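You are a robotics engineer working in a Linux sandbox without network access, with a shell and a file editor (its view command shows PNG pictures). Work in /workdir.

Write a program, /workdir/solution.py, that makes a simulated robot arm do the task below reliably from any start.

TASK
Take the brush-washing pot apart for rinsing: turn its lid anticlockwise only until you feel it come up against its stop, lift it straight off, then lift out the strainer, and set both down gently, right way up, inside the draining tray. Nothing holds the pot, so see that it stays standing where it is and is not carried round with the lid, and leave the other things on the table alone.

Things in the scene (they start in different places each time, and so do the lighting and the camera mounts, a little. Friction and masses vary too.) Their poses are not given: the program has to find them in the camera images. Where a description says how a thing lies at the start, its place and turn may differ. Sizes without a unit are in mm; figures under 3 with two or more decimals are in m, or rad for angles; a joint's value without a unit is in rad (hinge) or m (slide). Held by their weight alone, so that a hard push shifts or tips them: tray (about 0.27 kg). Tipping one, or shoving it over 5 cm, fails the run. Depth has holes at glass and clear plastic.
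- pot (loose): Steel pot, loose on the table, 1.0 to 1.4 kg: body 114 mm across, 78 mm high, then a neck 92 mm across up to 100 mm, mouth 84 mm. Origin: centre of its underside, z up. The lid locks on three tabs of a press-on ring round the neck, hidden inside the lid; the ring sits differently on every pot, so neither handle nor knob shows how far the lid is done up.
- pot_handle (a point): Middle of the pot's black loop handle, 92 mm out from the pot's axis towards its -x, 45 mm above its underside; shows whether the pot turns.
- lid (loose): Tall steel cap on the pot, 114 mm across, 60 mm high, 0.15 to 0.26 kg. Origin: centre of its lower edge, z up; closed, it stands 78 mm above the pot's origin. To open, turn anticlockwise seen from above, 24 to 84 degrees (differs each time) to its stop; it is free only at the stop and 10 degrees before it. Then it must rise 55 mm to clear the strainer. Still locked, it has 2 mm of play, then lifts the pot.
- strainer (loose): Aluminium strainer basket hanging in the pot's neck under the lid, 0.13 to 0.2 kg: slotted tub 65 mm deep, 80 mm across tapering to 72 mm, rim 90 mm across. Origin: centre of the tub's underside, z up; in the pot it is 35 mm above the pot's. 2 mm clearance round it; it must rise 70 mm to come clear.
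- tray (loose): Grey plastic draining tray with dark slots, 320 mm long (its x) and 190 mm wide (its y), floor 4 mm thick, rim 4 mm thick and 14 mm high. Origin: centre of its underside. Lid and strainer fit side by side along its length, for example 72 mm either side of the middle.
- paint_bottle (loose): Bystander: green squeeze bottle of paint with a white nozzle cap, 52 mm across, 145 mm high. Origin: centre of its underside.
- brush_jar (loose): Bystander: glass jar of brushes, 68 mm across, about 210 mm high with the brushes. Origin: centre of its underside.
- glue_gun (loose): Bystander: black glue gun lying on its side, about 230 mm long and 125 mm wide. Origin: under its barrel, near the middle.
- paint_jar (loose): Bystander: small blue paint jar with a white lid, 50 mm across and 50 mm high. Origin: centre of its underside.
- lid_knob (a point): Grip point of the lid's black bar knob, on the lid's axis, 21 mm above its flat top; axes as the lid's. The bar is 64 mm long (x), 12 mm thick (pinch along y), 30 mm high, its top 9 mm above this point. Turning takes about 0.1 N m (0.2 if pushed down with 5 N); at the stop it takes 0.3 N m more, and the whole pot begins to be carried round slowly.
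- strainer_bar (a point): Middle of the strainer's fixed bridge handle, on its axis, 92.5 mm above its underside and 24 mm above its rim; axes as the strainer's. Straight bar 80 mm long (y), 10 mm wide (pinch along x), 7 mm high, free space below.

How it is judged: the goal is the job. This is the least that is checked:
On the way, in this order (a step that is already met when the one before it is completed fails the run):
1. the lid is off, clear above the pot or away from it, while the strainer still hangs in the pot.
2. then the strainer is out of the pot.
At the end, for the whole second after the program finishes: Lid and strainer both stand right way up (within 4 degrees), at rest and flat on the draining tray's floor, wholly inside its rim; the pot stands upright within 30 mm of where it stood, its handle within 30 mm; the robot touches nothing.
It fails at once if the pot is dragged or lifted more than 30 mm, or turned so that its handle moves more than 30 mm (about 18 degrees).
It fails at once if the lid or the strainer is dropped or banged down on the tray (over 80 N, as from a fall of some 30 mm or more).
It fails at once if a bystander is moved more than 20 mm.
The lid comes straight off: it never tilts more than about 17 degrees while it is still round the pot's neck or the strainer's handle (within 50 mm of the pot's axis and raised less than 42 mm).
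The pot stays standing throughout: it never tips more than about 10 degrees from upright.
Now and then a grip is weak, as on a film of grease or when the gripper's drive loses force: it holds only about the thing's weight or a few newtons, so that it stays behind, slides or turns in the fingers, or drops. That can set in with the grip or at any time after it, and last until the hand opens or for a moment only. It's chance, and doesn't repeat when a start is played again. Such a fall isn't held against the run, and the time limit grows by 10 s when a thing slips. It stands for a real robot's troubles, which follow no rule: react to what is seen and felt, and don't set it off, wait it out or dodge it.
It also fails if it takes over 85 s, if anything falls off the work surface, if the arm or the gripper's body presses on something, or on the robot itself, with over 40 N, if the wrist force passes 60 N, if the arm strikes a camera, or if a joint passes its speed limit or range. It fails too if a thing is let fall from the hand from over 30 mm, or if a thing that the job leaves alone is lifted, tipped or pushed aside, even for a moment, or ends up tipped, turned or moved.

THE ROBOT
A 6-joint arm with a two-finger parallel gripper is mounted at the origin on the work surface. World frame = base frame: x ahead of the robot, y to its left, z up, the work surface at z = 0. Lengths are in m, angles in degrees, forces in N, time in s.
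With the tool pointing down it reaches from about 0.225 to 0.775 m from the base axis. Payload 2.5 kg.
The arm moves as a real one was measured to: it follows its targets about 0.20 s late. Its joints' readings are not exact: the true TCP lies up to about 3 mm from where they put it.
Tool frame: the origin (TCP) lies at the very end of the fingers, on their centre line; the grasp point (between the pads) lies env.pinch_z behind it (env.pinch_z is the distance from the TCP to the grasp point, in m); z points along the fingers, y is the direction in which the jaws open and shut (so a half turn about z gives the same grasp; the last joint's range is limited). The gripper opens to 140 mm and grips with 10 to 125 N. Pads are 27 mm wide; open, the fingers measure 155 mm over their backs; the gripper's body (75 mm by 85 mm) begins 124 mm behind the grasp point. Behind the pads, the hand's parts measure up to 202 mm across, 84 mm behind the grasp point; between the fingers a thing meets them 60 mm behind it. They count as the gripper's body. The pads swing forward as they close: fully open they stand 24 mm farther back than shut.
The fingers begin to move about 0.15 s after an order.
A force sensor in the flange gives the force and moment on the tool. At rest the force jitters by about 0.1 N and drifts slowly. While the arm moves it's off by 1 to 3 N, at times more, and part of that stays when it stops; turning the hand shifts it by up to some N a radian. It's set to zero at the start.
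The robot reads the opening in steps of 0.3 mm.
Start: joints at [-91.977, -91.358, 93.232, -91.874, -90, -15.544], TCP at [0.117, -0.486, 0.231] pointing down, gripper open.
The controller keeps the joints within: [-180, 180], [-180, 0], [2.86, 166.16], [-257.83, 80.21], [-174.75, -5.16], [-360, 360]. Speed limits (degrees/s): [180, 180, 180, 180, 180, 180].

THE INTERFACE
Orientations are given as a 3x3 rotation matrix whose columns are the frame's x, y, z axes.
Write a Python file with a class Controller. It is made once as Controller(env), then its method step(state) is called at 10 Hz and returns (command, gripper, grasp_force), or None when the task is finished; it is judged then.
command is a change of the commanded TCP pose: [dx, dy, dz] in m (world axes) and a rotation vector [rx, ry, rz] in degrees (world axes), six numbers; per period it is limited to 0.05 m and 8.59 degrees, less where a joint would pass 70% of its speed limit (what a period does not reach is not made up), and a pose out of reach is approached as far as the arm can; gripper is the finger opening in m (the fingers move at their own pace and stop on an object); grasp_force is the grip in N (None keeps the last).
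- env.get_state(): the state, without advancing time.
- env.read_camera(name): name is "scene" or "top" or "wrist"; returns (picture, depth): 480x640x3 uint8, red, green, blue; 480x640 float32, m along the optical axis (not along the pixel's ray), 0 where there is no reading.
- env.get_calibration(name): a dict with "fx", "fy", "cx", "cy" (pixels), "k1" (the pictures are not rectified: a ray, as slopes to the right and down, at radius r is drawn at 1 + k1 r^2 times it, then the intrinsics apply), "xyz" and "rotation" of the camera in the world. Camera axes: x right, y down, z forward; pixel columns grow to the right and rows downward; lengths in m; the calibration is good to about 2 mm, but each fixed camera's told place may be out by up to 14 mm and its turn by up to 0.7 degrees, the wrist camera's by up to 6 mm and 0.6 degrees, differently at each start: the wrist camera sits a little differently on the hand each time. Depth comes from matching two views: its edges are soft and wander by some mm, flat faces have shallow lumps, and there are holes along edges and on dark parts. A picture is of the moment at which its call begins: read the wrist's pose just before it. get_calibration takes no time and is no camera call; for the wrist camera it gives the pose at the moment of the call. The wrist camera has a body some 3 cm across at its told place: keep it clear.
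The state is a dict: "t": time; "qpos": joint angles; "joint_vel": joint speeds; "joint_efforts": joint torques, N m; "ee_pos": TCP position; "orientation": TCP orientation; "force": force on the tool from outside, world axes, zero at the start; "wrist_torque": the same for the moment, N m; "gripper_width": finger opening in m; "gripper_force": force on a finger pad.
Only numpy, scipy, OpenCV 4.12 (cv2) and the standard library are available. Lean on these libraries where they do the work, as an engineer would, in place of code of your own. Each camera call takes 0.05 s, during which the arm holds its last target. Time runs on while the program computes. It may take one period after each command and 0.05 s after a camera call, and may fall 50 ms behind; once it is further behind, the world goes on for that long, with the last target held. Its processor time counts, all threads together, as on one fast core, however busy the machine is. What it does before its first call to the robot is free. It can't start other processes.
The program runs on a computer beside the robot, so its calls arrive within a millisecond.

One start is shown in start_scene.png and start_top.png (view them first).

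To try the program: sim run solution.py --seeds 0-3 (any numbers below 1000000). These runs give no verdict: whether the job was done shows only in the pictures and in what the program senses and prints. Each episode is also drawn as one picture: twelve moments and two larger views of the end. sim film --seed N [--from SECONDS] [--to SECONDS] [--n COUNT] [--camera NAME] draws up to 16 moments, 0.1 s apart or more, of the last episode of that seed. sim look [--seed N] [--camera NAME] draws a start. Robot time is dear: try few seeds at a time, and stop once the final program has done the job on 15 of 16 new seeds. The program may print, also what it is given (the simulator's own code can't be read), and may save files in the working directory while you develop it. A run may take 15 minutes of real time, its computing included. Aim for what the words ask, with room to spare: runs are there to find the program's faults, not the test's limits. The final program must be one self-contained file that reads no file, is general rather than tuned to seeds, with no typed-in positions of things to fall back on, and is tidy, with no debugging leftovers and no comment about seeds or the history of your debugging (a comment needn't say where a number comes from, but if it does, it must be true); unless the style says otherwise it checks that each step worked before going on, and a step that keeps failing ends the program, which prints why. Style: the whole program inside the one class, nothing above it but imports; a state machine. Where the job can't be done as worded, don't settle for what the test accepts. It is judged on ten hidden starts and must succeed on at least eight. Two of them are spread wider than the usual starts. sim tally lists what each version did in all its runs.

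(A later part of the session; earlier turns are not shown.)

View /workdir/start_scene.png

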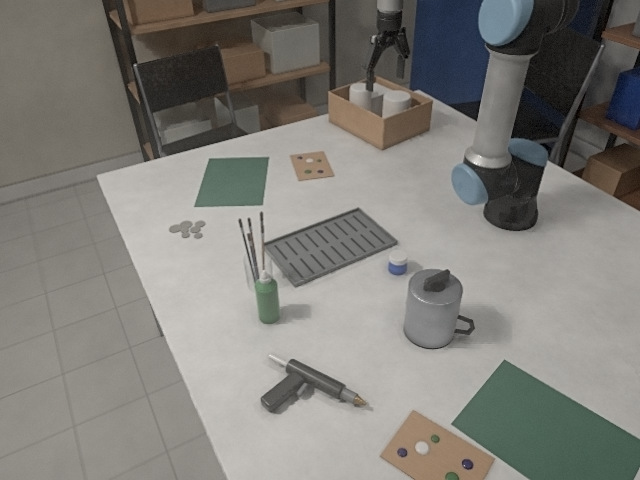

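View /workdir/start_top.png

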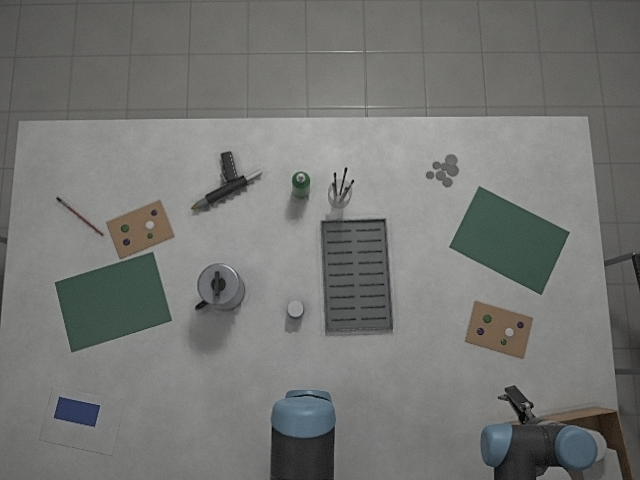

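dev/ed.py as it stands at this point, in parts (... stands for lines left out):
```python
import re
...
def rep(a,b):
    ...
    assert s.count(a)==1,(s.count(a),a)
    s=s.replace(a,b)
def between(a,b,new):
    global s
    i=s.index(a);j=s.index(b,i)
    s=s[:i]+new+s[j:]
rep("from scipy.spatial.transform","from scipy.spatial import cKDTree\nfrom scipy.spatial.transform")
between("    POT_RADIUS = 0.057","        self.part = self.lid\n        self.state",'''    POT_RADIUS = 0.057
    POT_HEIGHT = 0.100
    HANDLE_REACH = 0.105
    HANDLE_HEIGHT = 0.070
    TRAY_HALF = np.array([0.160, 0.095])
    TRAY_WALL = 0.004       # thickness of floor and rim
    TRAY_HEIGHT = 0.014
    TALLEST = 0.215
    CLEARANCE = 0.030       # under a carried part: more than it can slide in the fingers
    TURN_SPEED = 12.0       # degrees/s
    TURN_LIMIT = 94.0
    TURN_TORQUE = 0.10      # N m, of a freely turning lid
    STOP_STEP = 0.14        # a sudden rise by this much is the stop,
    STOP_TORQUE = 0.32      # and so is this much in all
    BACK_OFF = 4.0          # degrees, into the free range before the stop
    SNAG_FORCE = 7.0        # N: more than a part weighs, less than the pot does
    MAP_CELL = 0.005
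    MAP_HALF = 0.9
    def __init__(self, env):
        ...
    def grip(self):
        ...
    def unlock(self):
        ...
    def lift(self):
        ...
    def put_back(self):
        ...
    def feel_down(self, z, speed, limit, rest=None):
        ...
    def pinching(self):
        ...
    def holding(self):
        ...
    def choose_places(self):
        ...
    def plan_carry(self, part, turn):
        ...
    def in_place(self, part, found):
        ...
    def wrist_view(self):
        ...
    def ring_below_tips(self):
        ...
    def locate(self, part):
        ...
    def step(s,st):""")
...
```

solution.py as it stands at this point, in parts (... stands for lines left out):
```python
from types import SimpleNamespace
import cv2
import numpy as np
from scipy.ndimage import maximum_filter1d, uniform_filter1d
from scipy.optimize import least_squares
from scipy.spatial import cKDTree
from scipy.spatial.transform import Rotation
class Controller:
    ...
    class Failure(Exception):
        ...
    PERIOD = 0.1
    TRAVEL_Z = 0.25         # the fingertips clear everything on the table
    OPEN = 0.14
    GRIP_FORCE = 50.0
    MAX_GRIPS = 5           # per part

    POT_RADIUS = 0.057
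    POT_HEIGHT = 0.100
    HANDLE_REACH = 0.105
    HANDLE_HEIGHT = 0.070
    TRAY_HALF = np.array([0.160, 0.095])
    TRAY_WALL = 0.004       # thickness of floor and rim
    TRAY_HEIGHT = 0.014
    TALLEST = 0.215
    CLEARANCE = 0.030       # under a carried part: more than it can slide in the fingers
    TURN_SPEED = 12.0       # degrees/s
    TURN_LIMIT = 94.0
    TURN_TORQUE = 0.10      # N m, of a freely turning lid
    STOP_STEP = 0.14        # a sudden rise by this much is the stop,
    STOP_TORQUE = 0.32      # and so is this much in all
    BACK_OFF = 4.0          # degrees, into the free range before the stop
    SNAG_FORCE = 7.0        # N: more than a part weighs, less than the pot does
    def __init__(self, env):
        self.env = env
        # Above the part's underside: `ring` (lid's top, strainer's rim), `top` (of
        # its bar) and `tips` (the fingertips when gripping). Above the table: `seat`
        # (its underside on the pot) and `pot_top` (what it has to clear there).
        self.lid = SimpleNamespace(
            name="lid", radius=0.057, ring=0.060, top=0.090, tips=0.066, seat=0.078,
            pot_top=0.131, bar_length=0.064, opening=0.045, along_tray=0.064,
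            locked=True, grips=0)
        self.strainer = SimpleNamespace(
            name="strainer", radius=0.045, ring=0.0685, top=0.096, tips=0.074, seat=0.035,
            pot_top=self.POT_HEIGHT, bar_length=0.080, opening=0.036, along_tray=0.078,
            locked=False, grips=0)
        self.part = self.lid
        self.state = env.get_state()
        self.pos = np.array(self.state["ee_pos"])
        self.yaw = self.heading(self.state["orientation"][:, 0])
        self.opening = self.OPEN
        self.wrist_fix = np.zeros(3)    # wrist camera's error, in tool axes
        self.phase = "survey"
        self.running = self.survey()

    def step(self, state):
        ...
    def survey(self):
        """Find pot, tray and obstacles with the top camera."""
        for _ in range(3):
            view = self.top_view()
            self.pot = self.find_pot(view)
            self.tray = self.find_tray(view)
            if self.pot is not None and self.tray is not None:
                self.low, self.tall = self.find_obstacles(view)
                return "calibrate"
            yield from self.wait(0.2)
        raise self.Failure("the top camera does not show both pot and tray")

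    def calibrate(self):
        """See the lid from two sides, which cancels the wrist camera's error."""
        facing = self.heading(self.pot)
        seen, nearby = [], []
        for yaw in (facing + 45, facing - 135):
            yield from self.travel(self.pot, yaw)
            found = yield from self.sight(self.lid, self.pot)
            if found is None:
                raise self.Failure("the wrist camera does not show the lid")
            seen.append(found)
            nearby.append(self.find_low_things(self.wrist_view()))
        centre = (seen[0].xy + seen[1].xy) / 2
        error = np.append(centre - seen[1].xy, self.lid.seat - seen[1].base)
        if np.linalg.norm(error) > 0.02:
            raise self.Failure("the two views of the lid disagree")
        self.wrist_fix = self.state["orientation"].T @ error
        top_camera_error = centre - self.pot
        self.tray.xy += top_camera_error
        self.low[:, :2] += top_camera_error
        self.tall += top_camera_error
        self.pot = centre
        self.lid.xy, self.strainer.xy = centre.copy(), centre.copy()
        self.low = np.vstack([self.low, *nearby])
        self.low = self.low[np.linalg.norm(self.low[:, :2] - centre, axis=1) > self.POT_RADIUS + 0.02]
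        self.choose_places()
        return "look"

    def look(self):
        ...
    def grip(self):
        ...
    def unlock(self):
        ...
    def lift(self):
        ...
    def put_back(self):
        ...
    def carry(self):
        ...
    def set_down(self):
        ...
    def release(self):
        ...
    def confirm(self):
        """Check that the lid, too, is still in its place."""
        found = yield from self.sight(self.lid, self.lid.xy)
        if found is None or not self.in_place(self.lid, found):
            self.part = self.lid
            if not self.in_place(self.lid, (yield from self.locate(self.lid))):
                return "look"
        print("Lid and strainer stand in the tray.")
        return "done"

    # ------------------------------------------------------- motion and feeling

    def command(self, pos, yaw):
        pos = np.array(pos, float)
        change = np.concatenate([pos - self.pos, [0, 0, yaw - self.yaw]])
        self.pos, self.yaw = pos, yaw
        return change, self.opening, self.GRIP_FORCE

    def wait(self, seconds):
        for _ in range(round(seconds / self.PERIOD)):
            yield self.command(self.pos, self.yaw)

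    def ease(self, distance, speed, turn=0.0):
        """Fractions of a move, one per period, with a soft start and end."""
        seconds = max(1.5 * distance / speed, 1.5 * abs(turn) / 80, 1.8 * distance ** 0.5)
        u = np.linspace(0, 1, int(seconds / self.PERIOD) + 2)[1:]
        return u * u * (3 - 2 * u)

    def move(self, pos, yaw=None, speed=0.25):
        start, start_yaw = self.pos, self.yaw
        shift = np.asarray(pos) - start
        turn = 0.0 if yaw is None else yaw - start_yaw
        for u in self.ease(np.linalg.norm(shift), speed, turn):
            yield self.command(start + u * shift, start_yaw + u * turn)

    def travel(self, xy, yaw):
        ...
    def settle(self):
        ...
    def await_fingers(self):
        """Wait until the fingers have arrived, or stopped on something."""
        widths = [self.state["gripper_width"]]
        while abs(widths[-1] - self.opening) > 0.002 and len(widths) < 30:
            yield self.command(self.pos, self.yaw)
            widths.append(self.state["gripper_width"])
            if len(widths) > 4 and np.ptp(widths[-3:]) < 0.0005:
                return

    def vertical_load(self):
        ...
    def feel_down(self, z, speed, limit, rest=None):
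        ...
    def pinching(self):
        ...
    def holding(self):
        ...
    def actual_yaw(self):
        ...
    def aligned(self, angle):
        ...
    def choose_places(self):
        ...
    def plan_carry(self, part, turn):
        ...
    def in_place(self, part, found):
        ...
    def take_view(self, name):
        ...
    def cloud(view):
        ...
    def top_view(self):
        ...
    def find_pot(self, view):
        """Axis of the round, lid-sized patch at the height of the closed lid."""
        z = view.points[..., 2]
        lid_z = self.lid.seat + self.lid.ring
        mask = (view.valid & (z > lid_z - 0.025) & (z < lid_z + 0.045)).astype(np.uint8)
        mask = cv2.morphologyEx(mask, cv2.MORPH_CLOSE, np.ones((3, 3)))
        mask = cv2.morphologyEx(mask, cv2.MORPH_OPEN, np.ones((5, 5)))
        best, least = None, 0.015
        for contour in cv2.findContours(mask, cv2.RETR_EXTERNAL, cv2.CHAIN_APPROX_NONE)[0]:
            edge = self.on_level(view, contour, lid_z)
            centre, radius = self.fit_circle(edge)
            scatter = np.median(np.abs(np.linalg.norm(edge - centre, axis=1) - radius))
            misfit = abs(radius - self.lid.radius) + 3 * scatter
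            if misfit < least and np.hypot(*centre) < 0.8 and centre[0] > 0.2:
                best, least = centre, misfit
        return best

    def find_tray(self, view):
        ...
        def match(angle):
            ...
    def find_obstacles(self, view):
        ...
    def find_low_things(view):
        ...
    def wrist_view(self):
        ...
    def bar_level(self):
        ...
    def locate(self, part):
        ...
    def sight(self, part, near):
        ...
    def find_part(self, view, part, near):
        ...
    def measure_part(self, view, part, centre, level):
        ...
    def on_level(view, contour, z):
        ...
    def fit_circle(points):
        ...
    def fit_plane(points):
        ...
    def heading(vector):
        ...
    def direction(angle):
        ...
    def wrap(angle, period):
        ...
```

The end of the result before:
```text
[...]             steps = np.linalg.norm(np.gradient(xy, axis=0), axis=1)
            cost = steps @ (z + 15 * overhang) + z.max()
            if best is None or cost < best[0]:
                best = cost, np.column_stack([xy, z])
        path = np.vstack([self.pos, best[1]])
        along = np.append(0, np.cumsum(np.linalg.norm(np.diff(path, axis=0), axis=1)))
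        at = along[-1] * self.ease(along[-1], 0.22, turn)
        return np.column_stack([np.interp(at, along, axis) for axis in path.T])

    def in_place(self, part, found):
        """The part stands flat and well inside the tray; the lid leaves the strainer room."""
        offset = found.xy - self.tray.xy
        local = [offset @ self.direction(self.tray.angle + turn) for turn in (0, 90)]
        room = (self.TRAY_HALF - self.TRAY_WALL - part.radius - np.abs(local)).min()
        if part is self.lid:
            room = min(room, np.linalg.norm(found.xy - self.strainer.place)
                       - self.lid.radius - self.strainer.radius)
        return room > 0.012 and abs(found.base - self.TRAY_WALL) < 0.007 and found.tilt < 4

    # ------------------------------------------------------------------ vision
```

```bash
cd /workdir; cat > dev/ed5.py <<'E'
exec(open('dev/ed.py').read().split('rep("from scipy.spatial.transform"')[0])
rep("best, least = None, 0.015","best, least = None, 0.022")
between("        # Above the part's underside","        self.part = self.lid\n        self.state",'''        # `ring` (lid's top, strainer's rim), `top` (of the bar) and `tips` (fingertips
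        # when gripping) are heights above the part's underside; `pot_top` is the
        # height above the table that it has to clear on leaving the pot.
        self.lid = SimpleNamespace(
            name="lid", radius=0.057, ring=0.060, top=0.090, tips=0.066, pot_top=0.131,
            bar_length=0.064, opening=0.045, along_tray=0.064, locked=True, grips=0)
        self.strainer = SimpleNamespace(
            name="strainer", radius=0.045, ring=0.0685, top=0.096, tips=0.074, pot_top=self.POT_HEIGHT,
            bar_length=0.080, opening=0.036, along_tray=0.078, locked=False, grips=0)
''')
rep("    HANDLE_REACH =","    LID_SEAT = 0.078        # height of the closed lid's lower edge\n    HANDLE_REACH =")
s=s.replace("self.lid.seat","self.LID_SEAT")
between("    def wait(self","    def ease","")
rep("            yield from self.wait(0.2)\n","            yield self.command(self.pos, self.yaw)\n")
rep("def move(self, pos, yaw=None, speed=0.25):\n",'def move(self, pos, yaw=None):\n        """Move in a straight line."""\n')
rep("np.linalg.norm(shift), speed, turn","np.linalg.norm(shift), 0.25, turn")
rep("    def command(self, pos, yaw):\n",'    def command(self, pos, yaw):\n        """The command that shifts the hand\'s target to this pose."""\n')
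rep('''        self.phase = "survey"
''','''        self.pot = self.tray = None
        self.low = self.tall = None     # points on obstacles
        self.free_force = self.free_torque = self.pinch_width = self.lift_from = None
        self.phase = "survey"
''')
open('solution.py','w').write(s)
E
python3 dev/ed5.py; sed -n '/- vision/,$p' solution.py; sim run solution.py --seeds 100-107
```

```text
    # ------------------------------------------------------------------ vision

    def take_view(self, name):
        """A picture with its calibration, and its pixels' rays in camera axes."""
        view = SimpleNamespace(**self.env.get_calibration(name))
        view.picture, view.depth = self.env.read_camera(name)
        rows, columns = np.indices(view.depth.shape, np.float32)
        x, y = (columns - view.cx) / view.fx, (rows - view.cy) / view.fy
        stretch = 1 + view.k1 * (x * x + y * y)
        view.rays = np.dstack([x / stretch, y / stretch, np.ones_like(x)])
        view.valid = view.depth > 0
        return view

    @staticmethod
    def cloud(view):
        return (view.rays * view.depth[..., None]) @ view.rotation.T + view.xyz

    def top_view(self):
        """The top camera's view, its pose levelled against the table."""
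        view = self.take_view("top")
        sample = self.cloud(view)[::6, ::6][view.valid[::6, ::6]]
        plane = np.zeros(3)
        for band in (0.05, 0.02, 0.008):
            table = sample[np.abs(sample[:, 2] - sample[:, :2] @ plane[:2] - plane[2]) < band]
            plane = self.fit_plane(table)
        level = Rotation.from_rotvec([-plane[1], plane[0], 0]).as_matrix()
        view.rotation = level @ view.rotation
        view.xyz = view.xyz - [0, 0, view.xyz[:2] @ plane[:2] + plane[2]]
        view.points = self.cloud(view)
        return view

    def find_pot(self, view):
        """Axis of the round, lid-sized patch at the height of the closed lid."""
        z = view.points[..., 2]
        lid_z = self.LID_SEAT + self.lid.ring
        mask = (view.valid & (z > lid_z - 0.025) & (z < lid_z + 0.045)).astype(np.uint8)
        mask = cv2.morphologyEx(mask, cv2.MORPH_CLOSE, np.ones((3, 3)))
        mask = cv2.morphologyEx(mask, cv2.MORPH_OPEN, np.ones((5, 5)))
        best, least = None, 0.022
        for contour in cv2.findContours(mask, cv2.RETR_EXTERNAL, cv2.CHAIN_APPROX_NONE)[0]:
            edge = self.on_level(view, contour, lid_z)
            centre, radius = self.fit_circle(edge)
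            scatter = np.median(np.abs(np.linalg.norm(edge - centre, axis=1) - radius))
            misfit = abs(radius - self.lid.radius) + 3 * scatter
            if misfit < least and np.hypot(*centre) < 0.8 and centre[0] > 0.2:
                best, least = centre, misfit
        return best

    def find_tray(self, view):
        """Match the tray's dark lines, slots and rim, in a plan view of the table."""
        cell, corner = 0.0025, np.array([0.0, -0.7])
        rows, columns = np.indices((560, 400))
        plan = np.dstack([columns * cell + corner[0], rows * cell + corner[1],
                          np.full(rows.shape, self.TRAY_WALL)])
        ray = (plan - view.xyz) @ view.rotation
        slope = ray[..., :2] / ray[..., 2:]
        slope *= 1 + view.k1 * (slope ** 2).sum(axis=2, keepdims=True)
        pixels = (slope * [view.fx, view.fy] + [view.cx, view.cy]).astype(np.float32)
        grey = cv2.cvtColor(view.picture, cv2.COLOR_RGB2GRAY).astype(np.float32)
        shade = np.log(cv2.remap(grey, pixels, None, cv2.INTER_LINEAR) + 5)
        lines = np.minimum(cv2.morphologyEx(shade, cv2.MORPH_BLACKHAT, np.ones((5, 5))), 0.4)
        lines = cv2.GaussianBlur(lines, (0, 0), 1.2)

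        rim = (self.TRAY_HALF - self.TRAY_WALL / 2) * [[1, 1], [1, -1], [-1, -1], [-1, 1], [1, 1]]
        strokes = [rim] + [np.array([[0.032 * k, side * 0.010], [0.032 * k, side * 0.074]])
                           for k in range(-4, 5) for side in (1, -1)]
        half = 78

        def match(angle):
            axes = np.array([self.direction(angle), self.direction(angle + 90)])
            drawn = np.zeros((2 * half + 1, 2 * half + 1), np.uint8)
            cv2.polylines(drawn, [np.rint(16 * (s @ axes / cell + half)).astype(np.int32) for s in strokes],
                          False, 255, 1, cv2.LINE_AA, 4)
            template = cv2.GaussianBlur(drawn.astype(np.float32), (0, 0), 1.2)
            template -= template.mean()
            _, score, _, at = cv2.minMaxLoc(cv2.matchTemplate(lines, template, cv2.TM_CCORR))
            patch = lines[at[1]:at[1] + len(drawn), at[0]:at[0] + len(drawn)]
            return score, angle, at, np.corrcoef(patch.ravel(), template.ravel())[0, 1]

        rough = max(map(match, range(-90, 90, 4)))[1]
        _, angle, at, likeness = max(map(match, rough + np.arange(-3, 3.1, 0.75)))
        if likeness < 0.35:
            return None
        return SimpleNamespace(xy=corner + (np.array(at) + half) * cell, angle=angle)

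    def find_obstacles(self, view):
        """Points xyz on the low things on the table, and points xy on the tall ones.

        Glass leaves holes in the depth and thin brushes read too low, so holes
        and whatever is higher than a low thing count as the tallest there is.
        """
        z = np.where(view.valid, view.points[..., 2], 0).astype(np.float32)
        points = view.points[(z > 0.015) & (z < 0.26) & (cv2.medianBlur(z, 3) > 0.015)]
        holes = cv2.morphologyEx((~view.valid).astype(np.uint8), cv2.MORPH_OPEN, np.ones((4, 4)))
        glass = self.on_level(view, np.argwhere(holes)[:, None, ::-1], 0.05)
        tall = np.vstack([points[points[:, 2] > 0.075, :2], glass])
        tall = tall[np.linalg.norm(tall - self.pot, axis=1) > self.POT_RADIUS + 0.025]
        return points[points[:, 2] <= 0.075], tall

    @staticmethod
    def find_low_things(view):
        """Points xyz on low things in a wrist view, such as the pot's handle."""
        z = view.points[..., 2]
        mask = (view.valid & (z > 0.025) & (z < 0.075)).astype(np.uint8)
        mask = cv2.morphologyEx(mask, cv2.MORPH_OPEN, np.ones((5, 5)))
        return view.points[::3, ::3][mask[::3, ::3] > 0]

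    def wrist_view(self):
        view = self.take_view("wrist")
        view.xyz = view.xyz + self.state["orientation"] @ self.wrist_fix
        view.points = self.cloud(view)
        return view

    def bar_level(self):
        """Where along the fingers the gripped bar's top lies (more is lower); NaN if unseen."""
        state = self.env.get_state()
        view = self.wrist_view()
        x, y, z = ((view.points[view.valid] - state["ee_pos"]) @ state["orientation"]).T
        bar = (x > 0.019) & (x < 0.028) & (np.abs(y) < 0.005) & (z > -0.04)
        return np.percentile(z[bar], 25) if bar.sum() > 30 else np.nan

    def locate(self, part):
        """Find the part from straight above it, starting where it was last known."""
        yaw = self.yaw
        for _ in range(4):
            yield from self.travel(part.xy, yaw)
            found = yield from self.sight(part, part.xy)
            if found is None:
                yaw -= np.copysign(90, yaw)
            elif np.linalg.norm(found.xy - part.xy) < 0.025:
                return found
            else:
                part.xy = found.xy
        raise self.Failure("it is not to be seen standing right way up")

    def sight(self, part, near):
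        """The part's pose from the wrist camera, averaged over two pictures, or None."""
        seen = []
        for _ in range(4):
            found = self.find_part(self.wrist_view(), part, near)
            if found is not None:
                seen.append(found)
            if len(seen) == 2:
                a, b = seen
                return SimpleNamespace(
                    xy=(a.xy + b.xy) / 2, base=(a.base + b.base) / 2, tilt=(a.tilt + b.tilt) / 2,
                    angle=a.angle + self.wrap(b.angle - a.angle, 180) / 2)
            yield self.command(self.pos, self.yaw)
        return None

    def find_part(self, view, part, near):
        """Slice the depth picture ever lower until a bar shows on the part's round outline."""
        x, y, z = np.moveaxis(view.points, 2, 0)
        hand = cv2.dilate((view.valid & (z > self.pos[2] - 0.02)).astype(np.uint8), np.ones((11, 11)))
        view.valid &= (hand == 0) & (np.hypot(x - near[0], y - near[1]) < 0.25)
        view.z = cv2.medianBlur(np.where(view.valid, z, 0).astype(np.float32), 5)
        for level in np.arange(0.21, 0.06, -0.006):
            mask = (view.z > level).astype(np.uint8)
            for contour in cv2.findContours(mask, cv2.RETR_EXTERNAL, cv2.CHAIN_APPROX_SIMPLE)[0]:
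                centre, sides, _ = cv2.minAreaRect(self.on_level(view, contour, level).astype(np.float32))
                if abs(max(sides) - part.bar_length) < 0.008 and 0.006 < min(sides) < 0.022:
                    found = self.measure_part(view, part, np.array(centre), level)
                    if found is not None:
                        return found
        return None

    def measure_part(self, view, part, centre, level):
        """Pose of the part whose bar rises above `level` at `centre`; None if it is not that part."""
        x, y, z = np.moveaxis(view.points, 2, 0)
        distance = np.where(view.valid, np.hypot(x - centre[0], y - centre[1]), np.inf)
        middle = (distance < 0.02) & (z > level)
        if middle.sum() < 30:
            return None
        top = np.percentile(z[middle], 70, method="nearest")
        bar = view.points[(distance < part.bar_length / 2 + 0.006) & (np.abs(z - top) < 0.012)]
        ring_z = top - part.top + part.ring
        body = ((distance < part.radius + 0.015) & (view.z > ring_z - 0.013)).astype(np.uint8)
        body = cv2.morphologyEx(body, cv2.MORPH_CLOSE, np.ones((5, 5)))
        outline = max(cv2.findContours(body, cv2.RETR_EXTERNAL, cv2.CHAIN_APPROX_NONE)[0], key=len, default=[])
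        if len(outline) < 100:
            return None
        xy, radius = self.fit_circle(self.on_level(view, outline, ring_z))
        if abs(radius - part.radius) > 0.006 or np.linalg.norm(xy - centre) > 0.012:
            return None
        band = np.abs(np.hypot(x - xy[0], y - xy[1]) - 0.042) < 0.002
        ring = view.points[band & view.valid & (np.abs(z - ring_z) < 0.013)]
        if len(ring) < 50 or len(bar) < 50:
            return None
        tilt = np.degrees(np.arctan(np.hypot(*self.fit_plane(ring)[:2])))
        angle = self.heading(np.linalg.eigh(np.cov(bar[:, :2].T))[1][:, 1])
        if tilt > 4:
            xy = bar[:, :2].mean(axis=0)
        return SimpleNamespace(xy=xy, base=top - part.top, angle=angle, tilt=tilt)

    # ---------------------------------------------------------------- geometry

    @staticmethod
    def on_level(view, contour, z):
        """World xy at which the rays of a contour's pixels pass the height z."""
        rays = view.rays[contour[:, 0, 1], contour[:, 0, 0]] @ view.rotation.T
        return view.xyz[:2] + rays[:, :2] * (z - view.xyz[2]) / rays[:, 2:]

    @staticmethod
    def fit_circle(points):
        centre = points.mean(axis=0)
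        guess = [*centre, np.linalg.norm(points - centre, axis=1).mean()]
        fit = least_squares(lambda c: np.linalg.norm(points - c[:2], axis=1) - c[2], guess,
                            loss="cauchy", f_scale=0.0015, max_nfev=20).x
        return fit[:2], fit[2]

    @staticmethod
    def fit_plane(points):
        """(a, b, c) of z = a x + b y + c."""
        design = np.column_stack([points[:, :2], np.ones(len(points))])
        return np.linalg.lstsq(design, points[:, 2], rcond=None)[0]

    @staticmethod
    def heading(vector):
        return np.degrees(np.arctan2(vector[1], vector[0]))

    @staticmethod
    def direction(angle):
        return np.array([np.cos(np.radians(angle)), np.sin(np.radians(angle))])

    @staticmethod
    def wrap(angle, period):
        return (angle + period / 2) % period - period / 2
seed 100: ran (50.72 s, 0.17 s of it while the program computed)
  peaks (forces smoothed over 0.04 s; joint_speed as a share of its limit): {'wrist_N': 7.68, 'joint_speed': 0.44}
  printed:
    Lid and strainer stand in the tray.
seed 101: ran (55.61 s, 0.16 s of it while the program computed)
  peaks (forces smoothed over 0.04 s; joint_speed as a share of its limit): {'wrist_N': 8.71, 'joint_speed': 0.44}
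  printed:
    Lid and strainer stand in the tray.
seed 102: ran (47.41 s, 0.16 s of it while the program computed)
  peaks (forces smoothed over 0.04 s; joint_speed as a share of its limit): {'wrist_N': 13.01, 'joint_speed': 0.44}
  printed:
    Lid and strainer stand in the tray.
seed 103: ran (46.61 s, 0.16 s of it while the program computed)
  peaks (forces smoothed over 0.04 s; joint_speed as a share of its limit): {'wrist_N': 13.32, 'joint_speed': 0.44}
  printed:
    Lid and strainer stand in the tray.
seed 104: ran (51.1 s, 0.15 s of it while the program computed)
  peaks (forces smoothed over 0.04 s; joint_speed as a share of its limit): {'wrist_N': 13.38, 'joint_speed': 0.44}
  printed:
    Lid and strainer stand in the tray.
seed 105: ran (46.49 s, 0.14 s of it while the program computed)
  peaks (forces smoothed over 0.04 s; joint_speed as a share of its limit): {'wrist_N': 7.87, 'joint_speed': 0.44}
  printed:
    Lid and strainer stand in the tray.
seed 106: ran (48.82 s, 0.27 s of it while the program computed)
  peaks (forces smoothed over 0.04 s; joint_speed as a share of its limit): {'wrist_N': 10.28, 'joint_speed': 0.44}
  printed:
    Lid and strainer stand in the tray.
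seed 107: ran (56.59 s, 0.14 s of it while the program computed)
  peaks (forces smoothed over 0.04 s; joint_speed as a share of its limit): {'wrist_N': 6.28, 'joint_speed': 0.44}
  printed:
    Lid and strainer stand in the tray.
seed 100 drawn, picture: /workdir/pics/film_36_100.png
seed 101 drawn, picture: /workdir/pics/film_36_101.png
seed 102 drawn, picture: /workdir/pics/film_36_102.png
seed 103 drawn, picture: /workdir/pics/film_36_103.png
seed 104 drawn, picture: /workdir/pics/film_36_104.png
seed 105 drawn, picture: /workdir/pics/film_36_105.png
seed 106 drawn, picture: /workdir/pics/film_36_106.png
seed 107 drawn, picture: /workdir/pics/film_36_107.png
8 run
```

```bash
cd /workdir; sim run solution.py --seeds 108-115 | grep -v -e printed -e drawn; sim tally
cat > dev/mont.py <<'E'
import cv2,glob,numpy as np
for name,seeds in(('a',range(100,108)),('b',range(108,116))):
    T=[]
    for s in seeds:
        im=cv2.imread(glob.glob('pics/film_*_%d.png'%s)[0])
        t=np.hstack([np.vstack([im[:225,:300],im[450:675,900:]]),im[675:,:600]]);cv2.putText(t,str(s),(310,40),0,.8,(0,255,255),2);T.append(t)
    cv2.imwrite('dev/%s.png'%name,np.vstack([np.hstack(T[i:i+2]) for i in(0,2,4,6)]))
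E
python3 dev/mont.py
```

View /workdir/dev/a.png

View /workdir/dev/b.png

```text
seed 108: ran (48.52 s, 0.17 s of it while the program computed)
  peaks (forces smoothed over 0.04 s; joint_speed as a share of its limit): {'wrist_N': 12.31, 'joint_speed': 0.44}
    Lid and strainer stand in the tray.
seed 109: ran (53.62 s, 0.17 s of it while the program computed)
  peaks (forces smoothed over 0.04 s; joint_speed as a share of its limit): {'wrist_N': 9.81, 'joint_speed': 0.44}
    Lid and strainer stand in the tray.
seed 110: ran (46.63 s, 0.17 s of it while the program computed)
  peaks (forces smoothed over 0.04 s; joint_speed as a share of its limit): {'wrist_N': 10.01, 'joint_speed': 0.44}
    Lid and strainer stand in the tray.
seed 111: ran (47.03 s, 0.17 s of it while the program computed)
  peaks (forces smoothed over 0.04 s; joint_speed as a share of its limit): {'wrist_N': 10.74, 'joint_speed': 0.44}
    Lid and strainer stand in the tray.
seed 112: ran (53.18 s, 0.12 s of it while the program computed)
  peaks (forces smoothed over 0.04 s; joint_speed as a share of its limit): {'wrist_N': 9.04, 'joint_speed': 0.44}
    Lid and strainer stand in the tray.
seed 113: ran (50.43 s, 0.18 s of it while the program computed)
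  peaks (forces smoothed over 0.04 s; joint_speed as a share of its limit): {'wrist_N': 12.87, 'joint_speed': 0.44}
    Lid and strainer stand in the tray.
seed 114: ran (49.48 s, 0.12 s of it while the program computed)
  peaks (forces smoothed over 0.04 s; joint_speed as a share of its limit): {'wrist_N': 9.25, 'joint_speed': 0.44}
    Lid and strainer stand in the tray.
seed 115: ran (49.68 s, 0.13 s of it while the program computed)
  peaks (forces smoothed over 0.04 s; joint_speed as a share of its limit): {'wrist_N': 7.99, 'joint_speed': 0.44}
    Lid and strainer stand in the tray.
8 run
version 1, dev/cap.py: 6 runs, on seeds 0-5; peak wrist force 0 N, highest fall 0 mm, largest shift of a thing to be left alone 0 mm
version 2, dev/cap2.py: 2 runs, on seeds 0-1; peak wrist force 1 N, highest fall 0 mm, largest shift of a thing to be left alone 0 mm
version 3, dev/logged.py: 8 runs, on seeds 0-7; peak wrist force 16 N, highest fall 0 mm, largest shift of a thing to be left alone 0 mm
version 4, dev/logged.py: 6 runs, on seeds 4-5,8-11; peak wrist force 13 N, highest fall 0 mm, largest shift of a thing to be left alone 0 mm
version 5, dev/logged.py: 4 runs, on seeds 4-5,8,10; peak wrist force 36 N, highest fall 62 mm, largest shift of a thing to be left alone 2 mm
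version 6, dev/logged.py: 2 runs, on seeds 5,8; peak wrist force 10 N, highest fall 68 mm, largest shift of a thing to be left alone 0 mm
version 7, solution.py as it stands: 16 runs, on seeds 100-115; peak wrist force 13 N, highest fall 0 mm, largest shift of a thing to be left alone 0 mm
```

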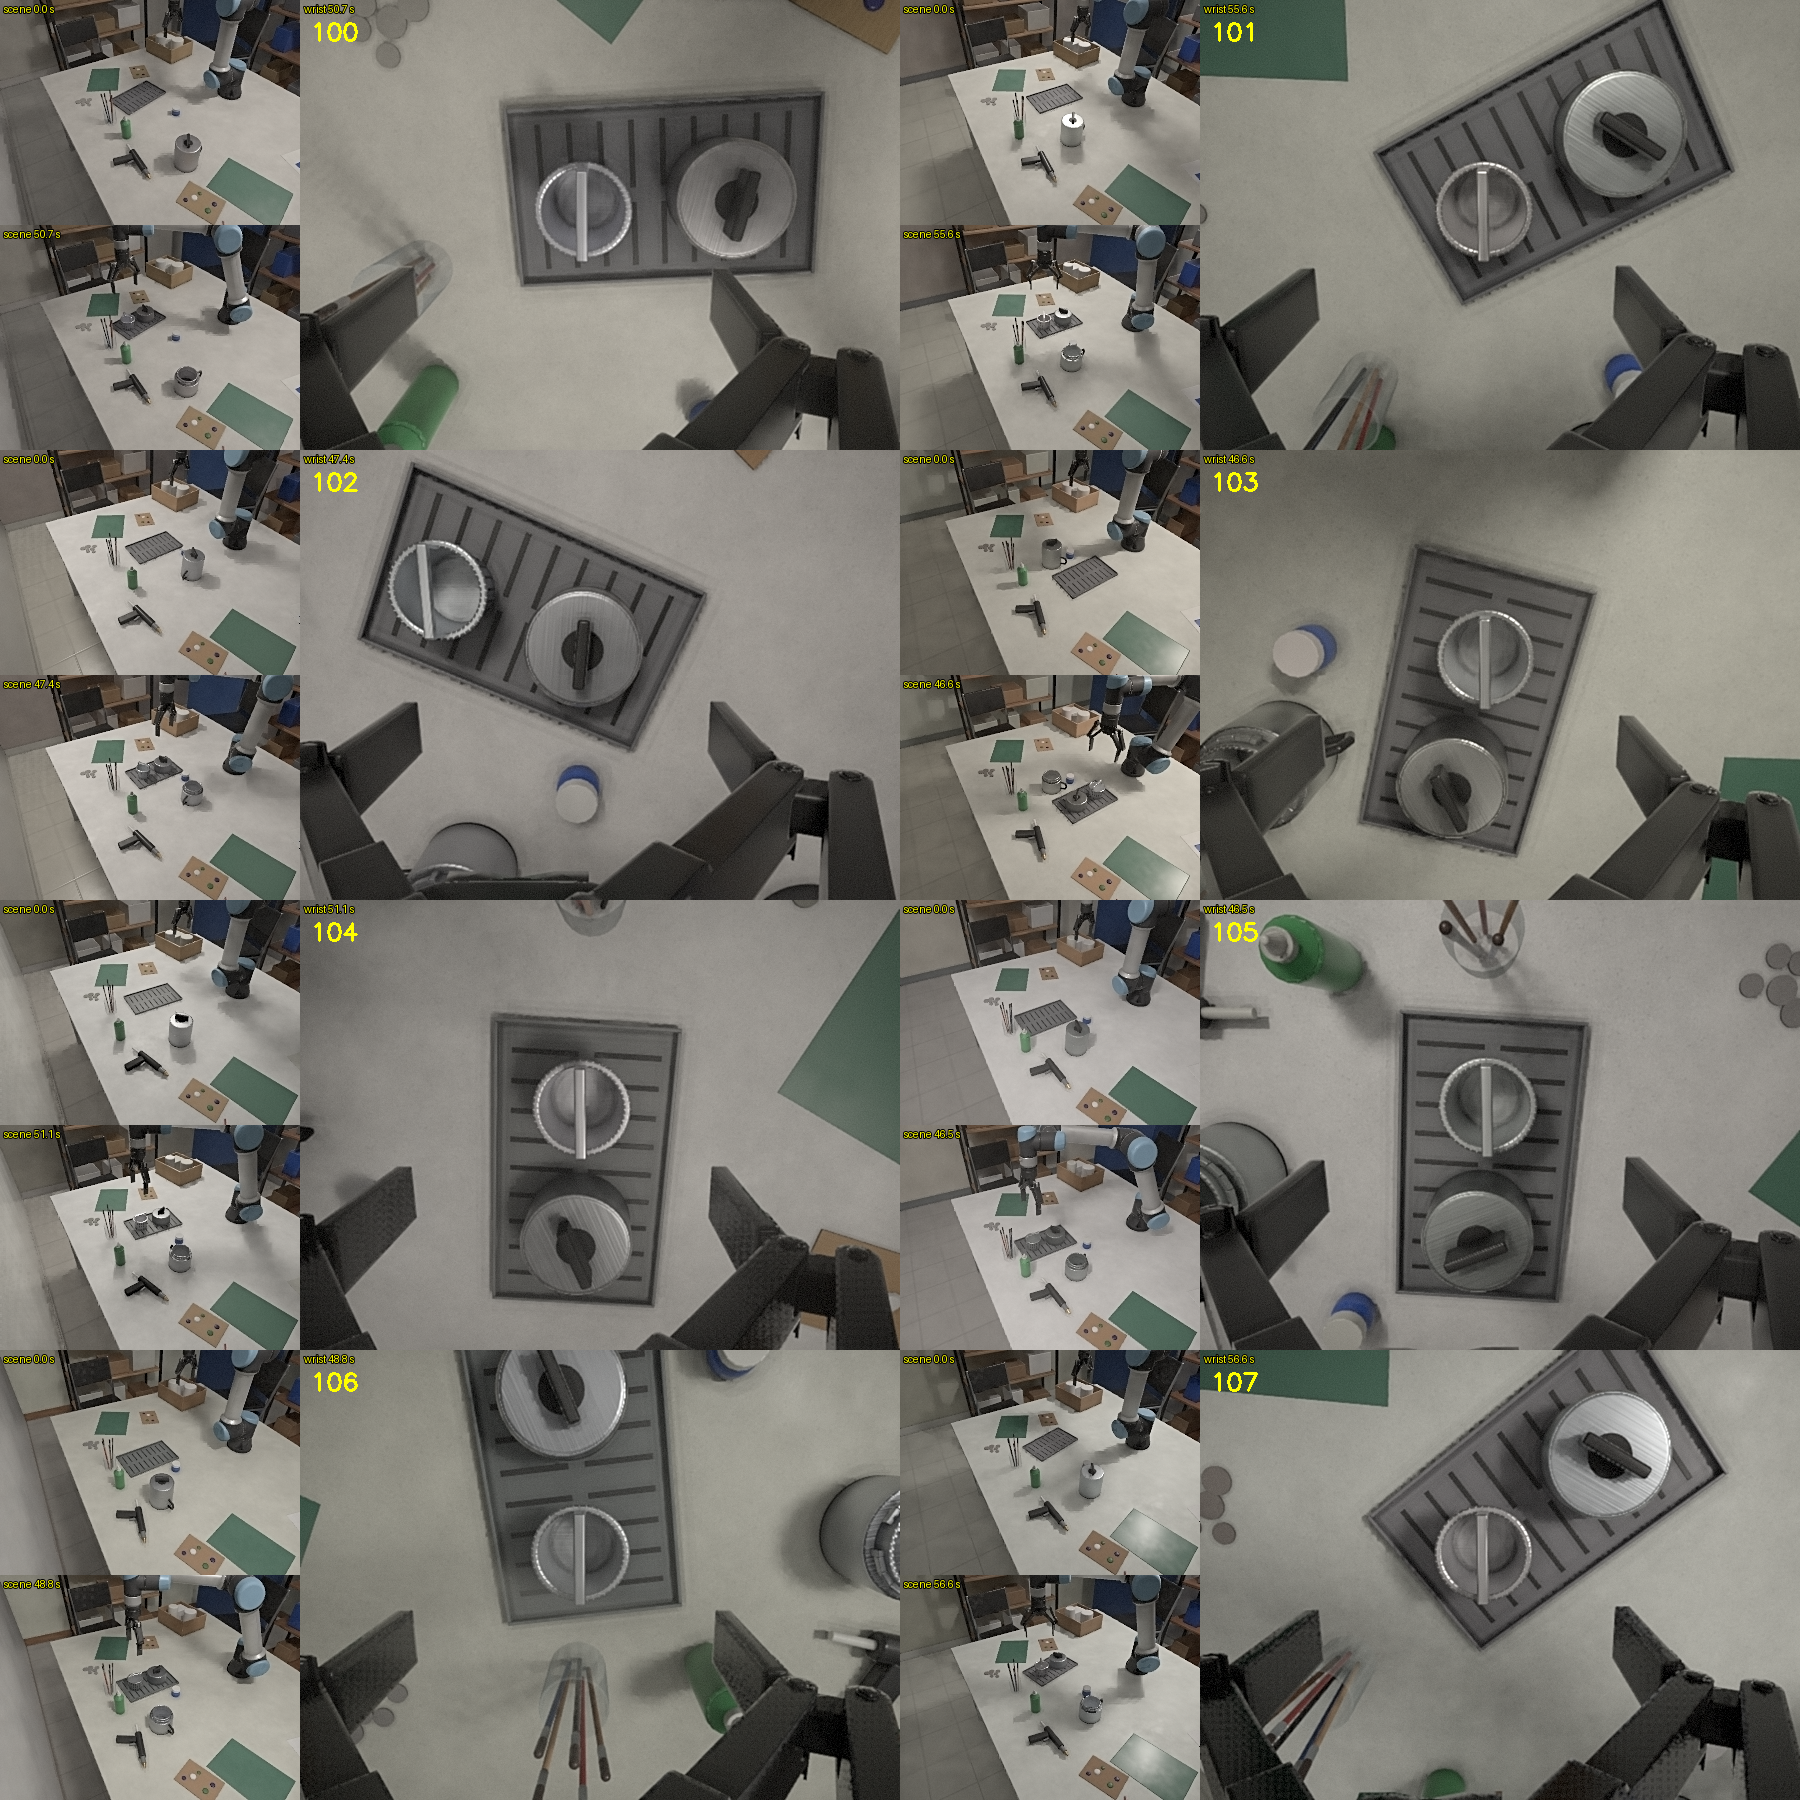

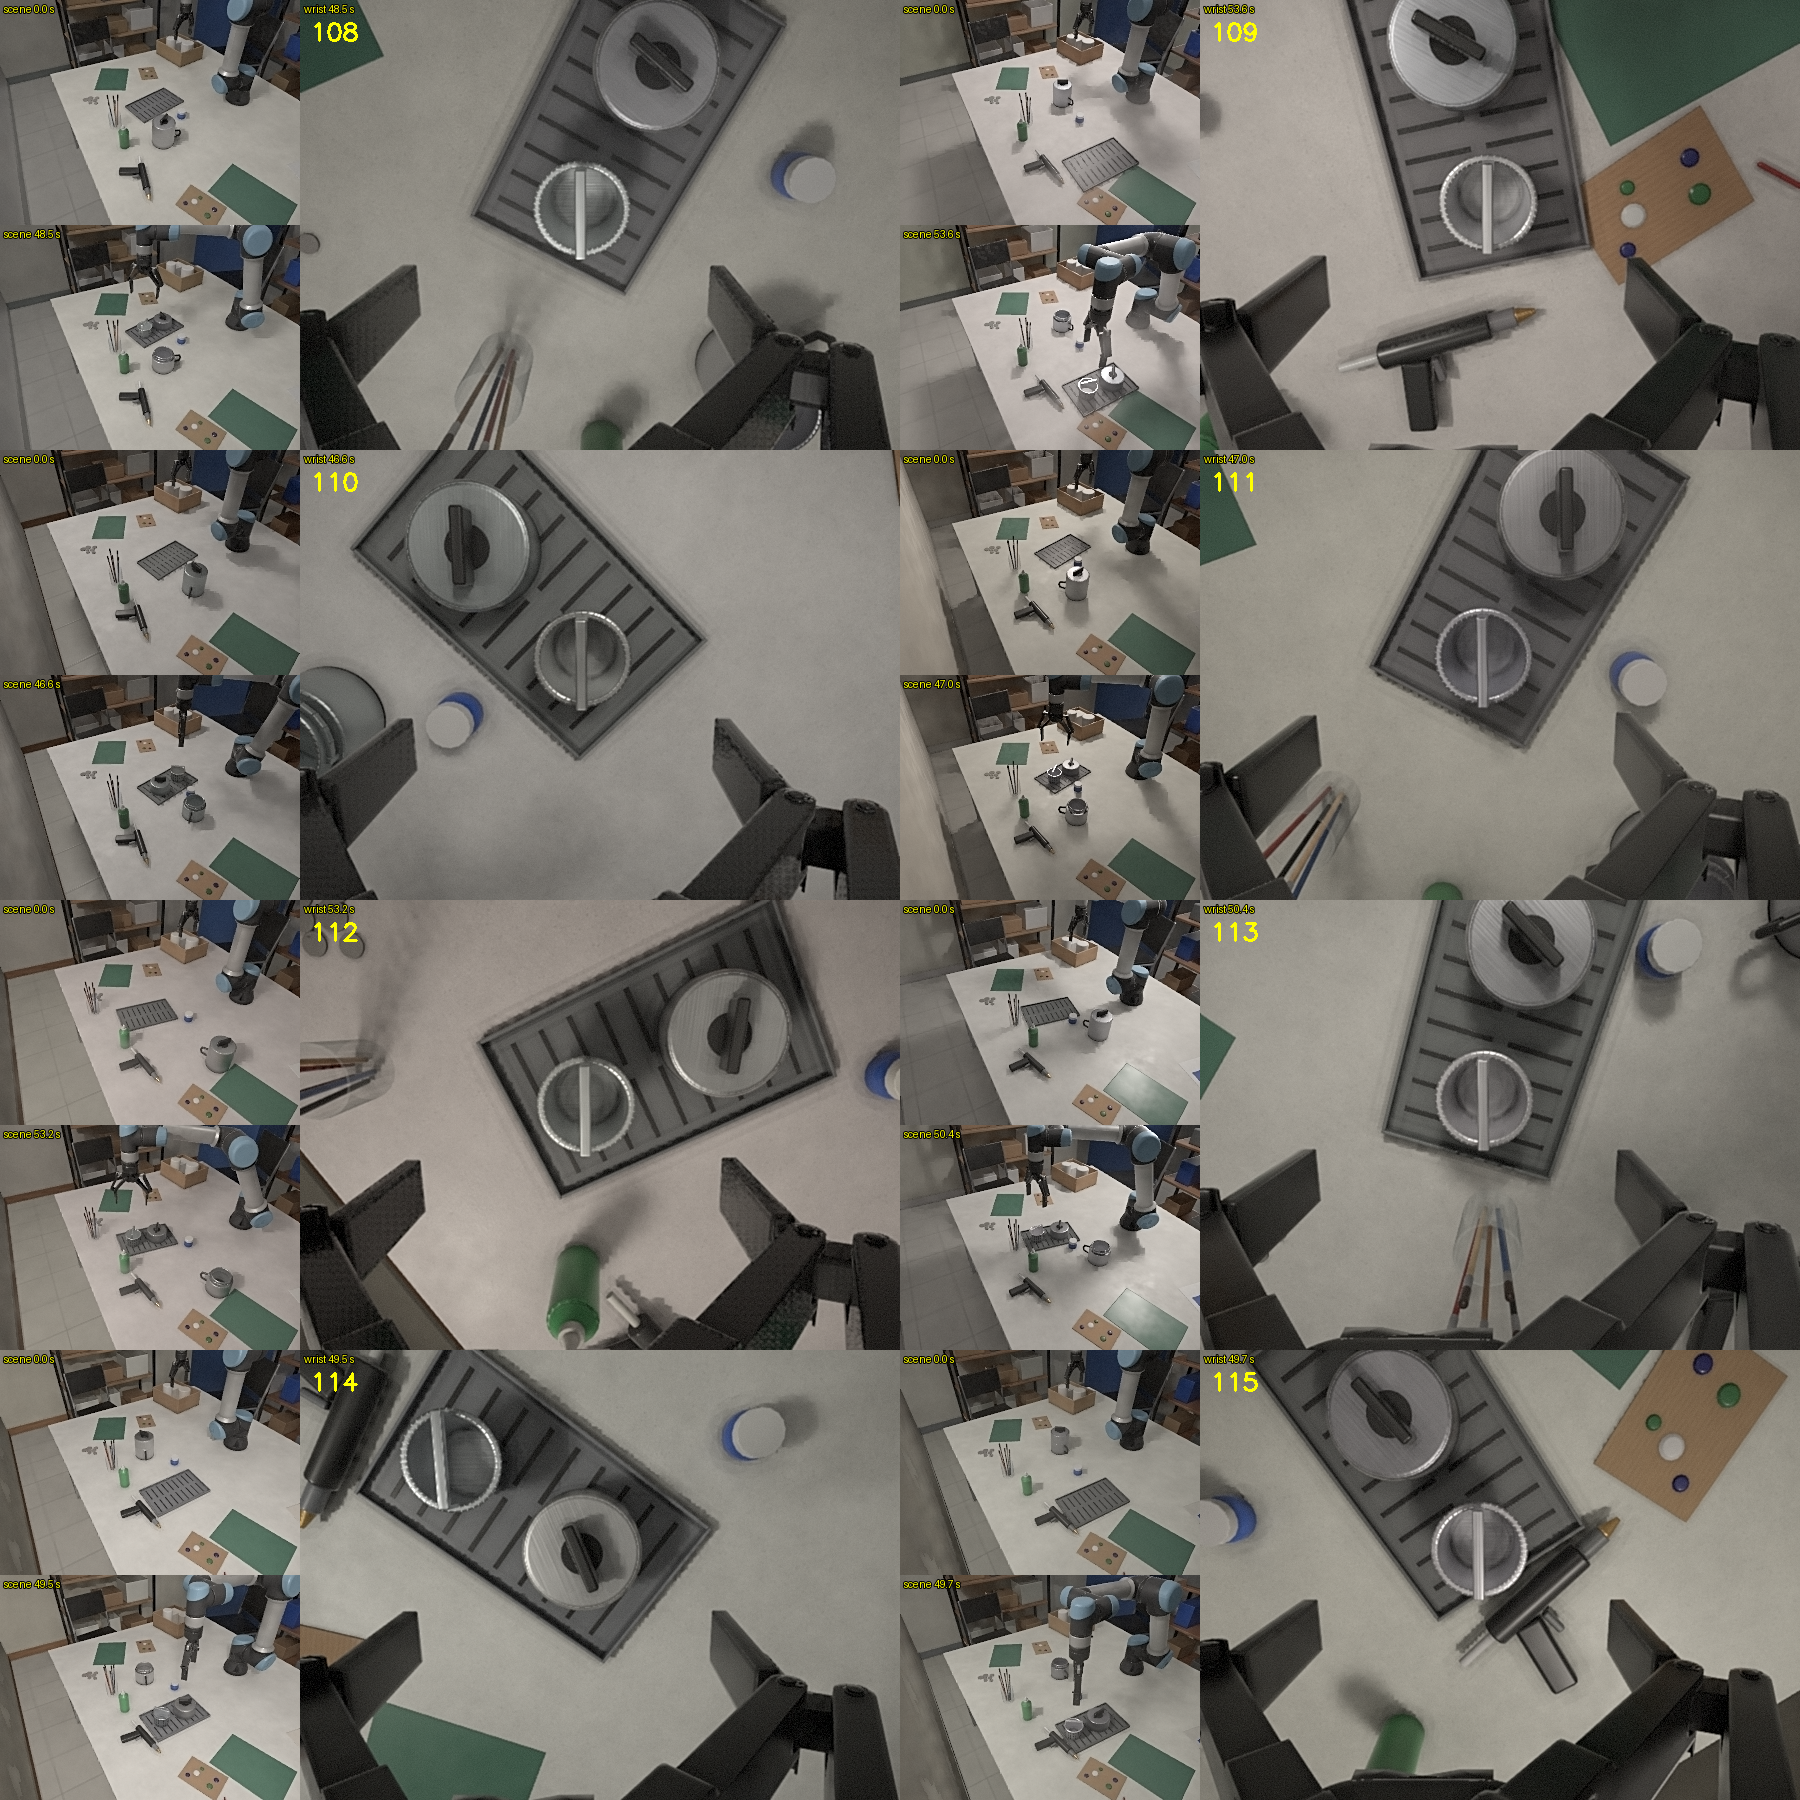

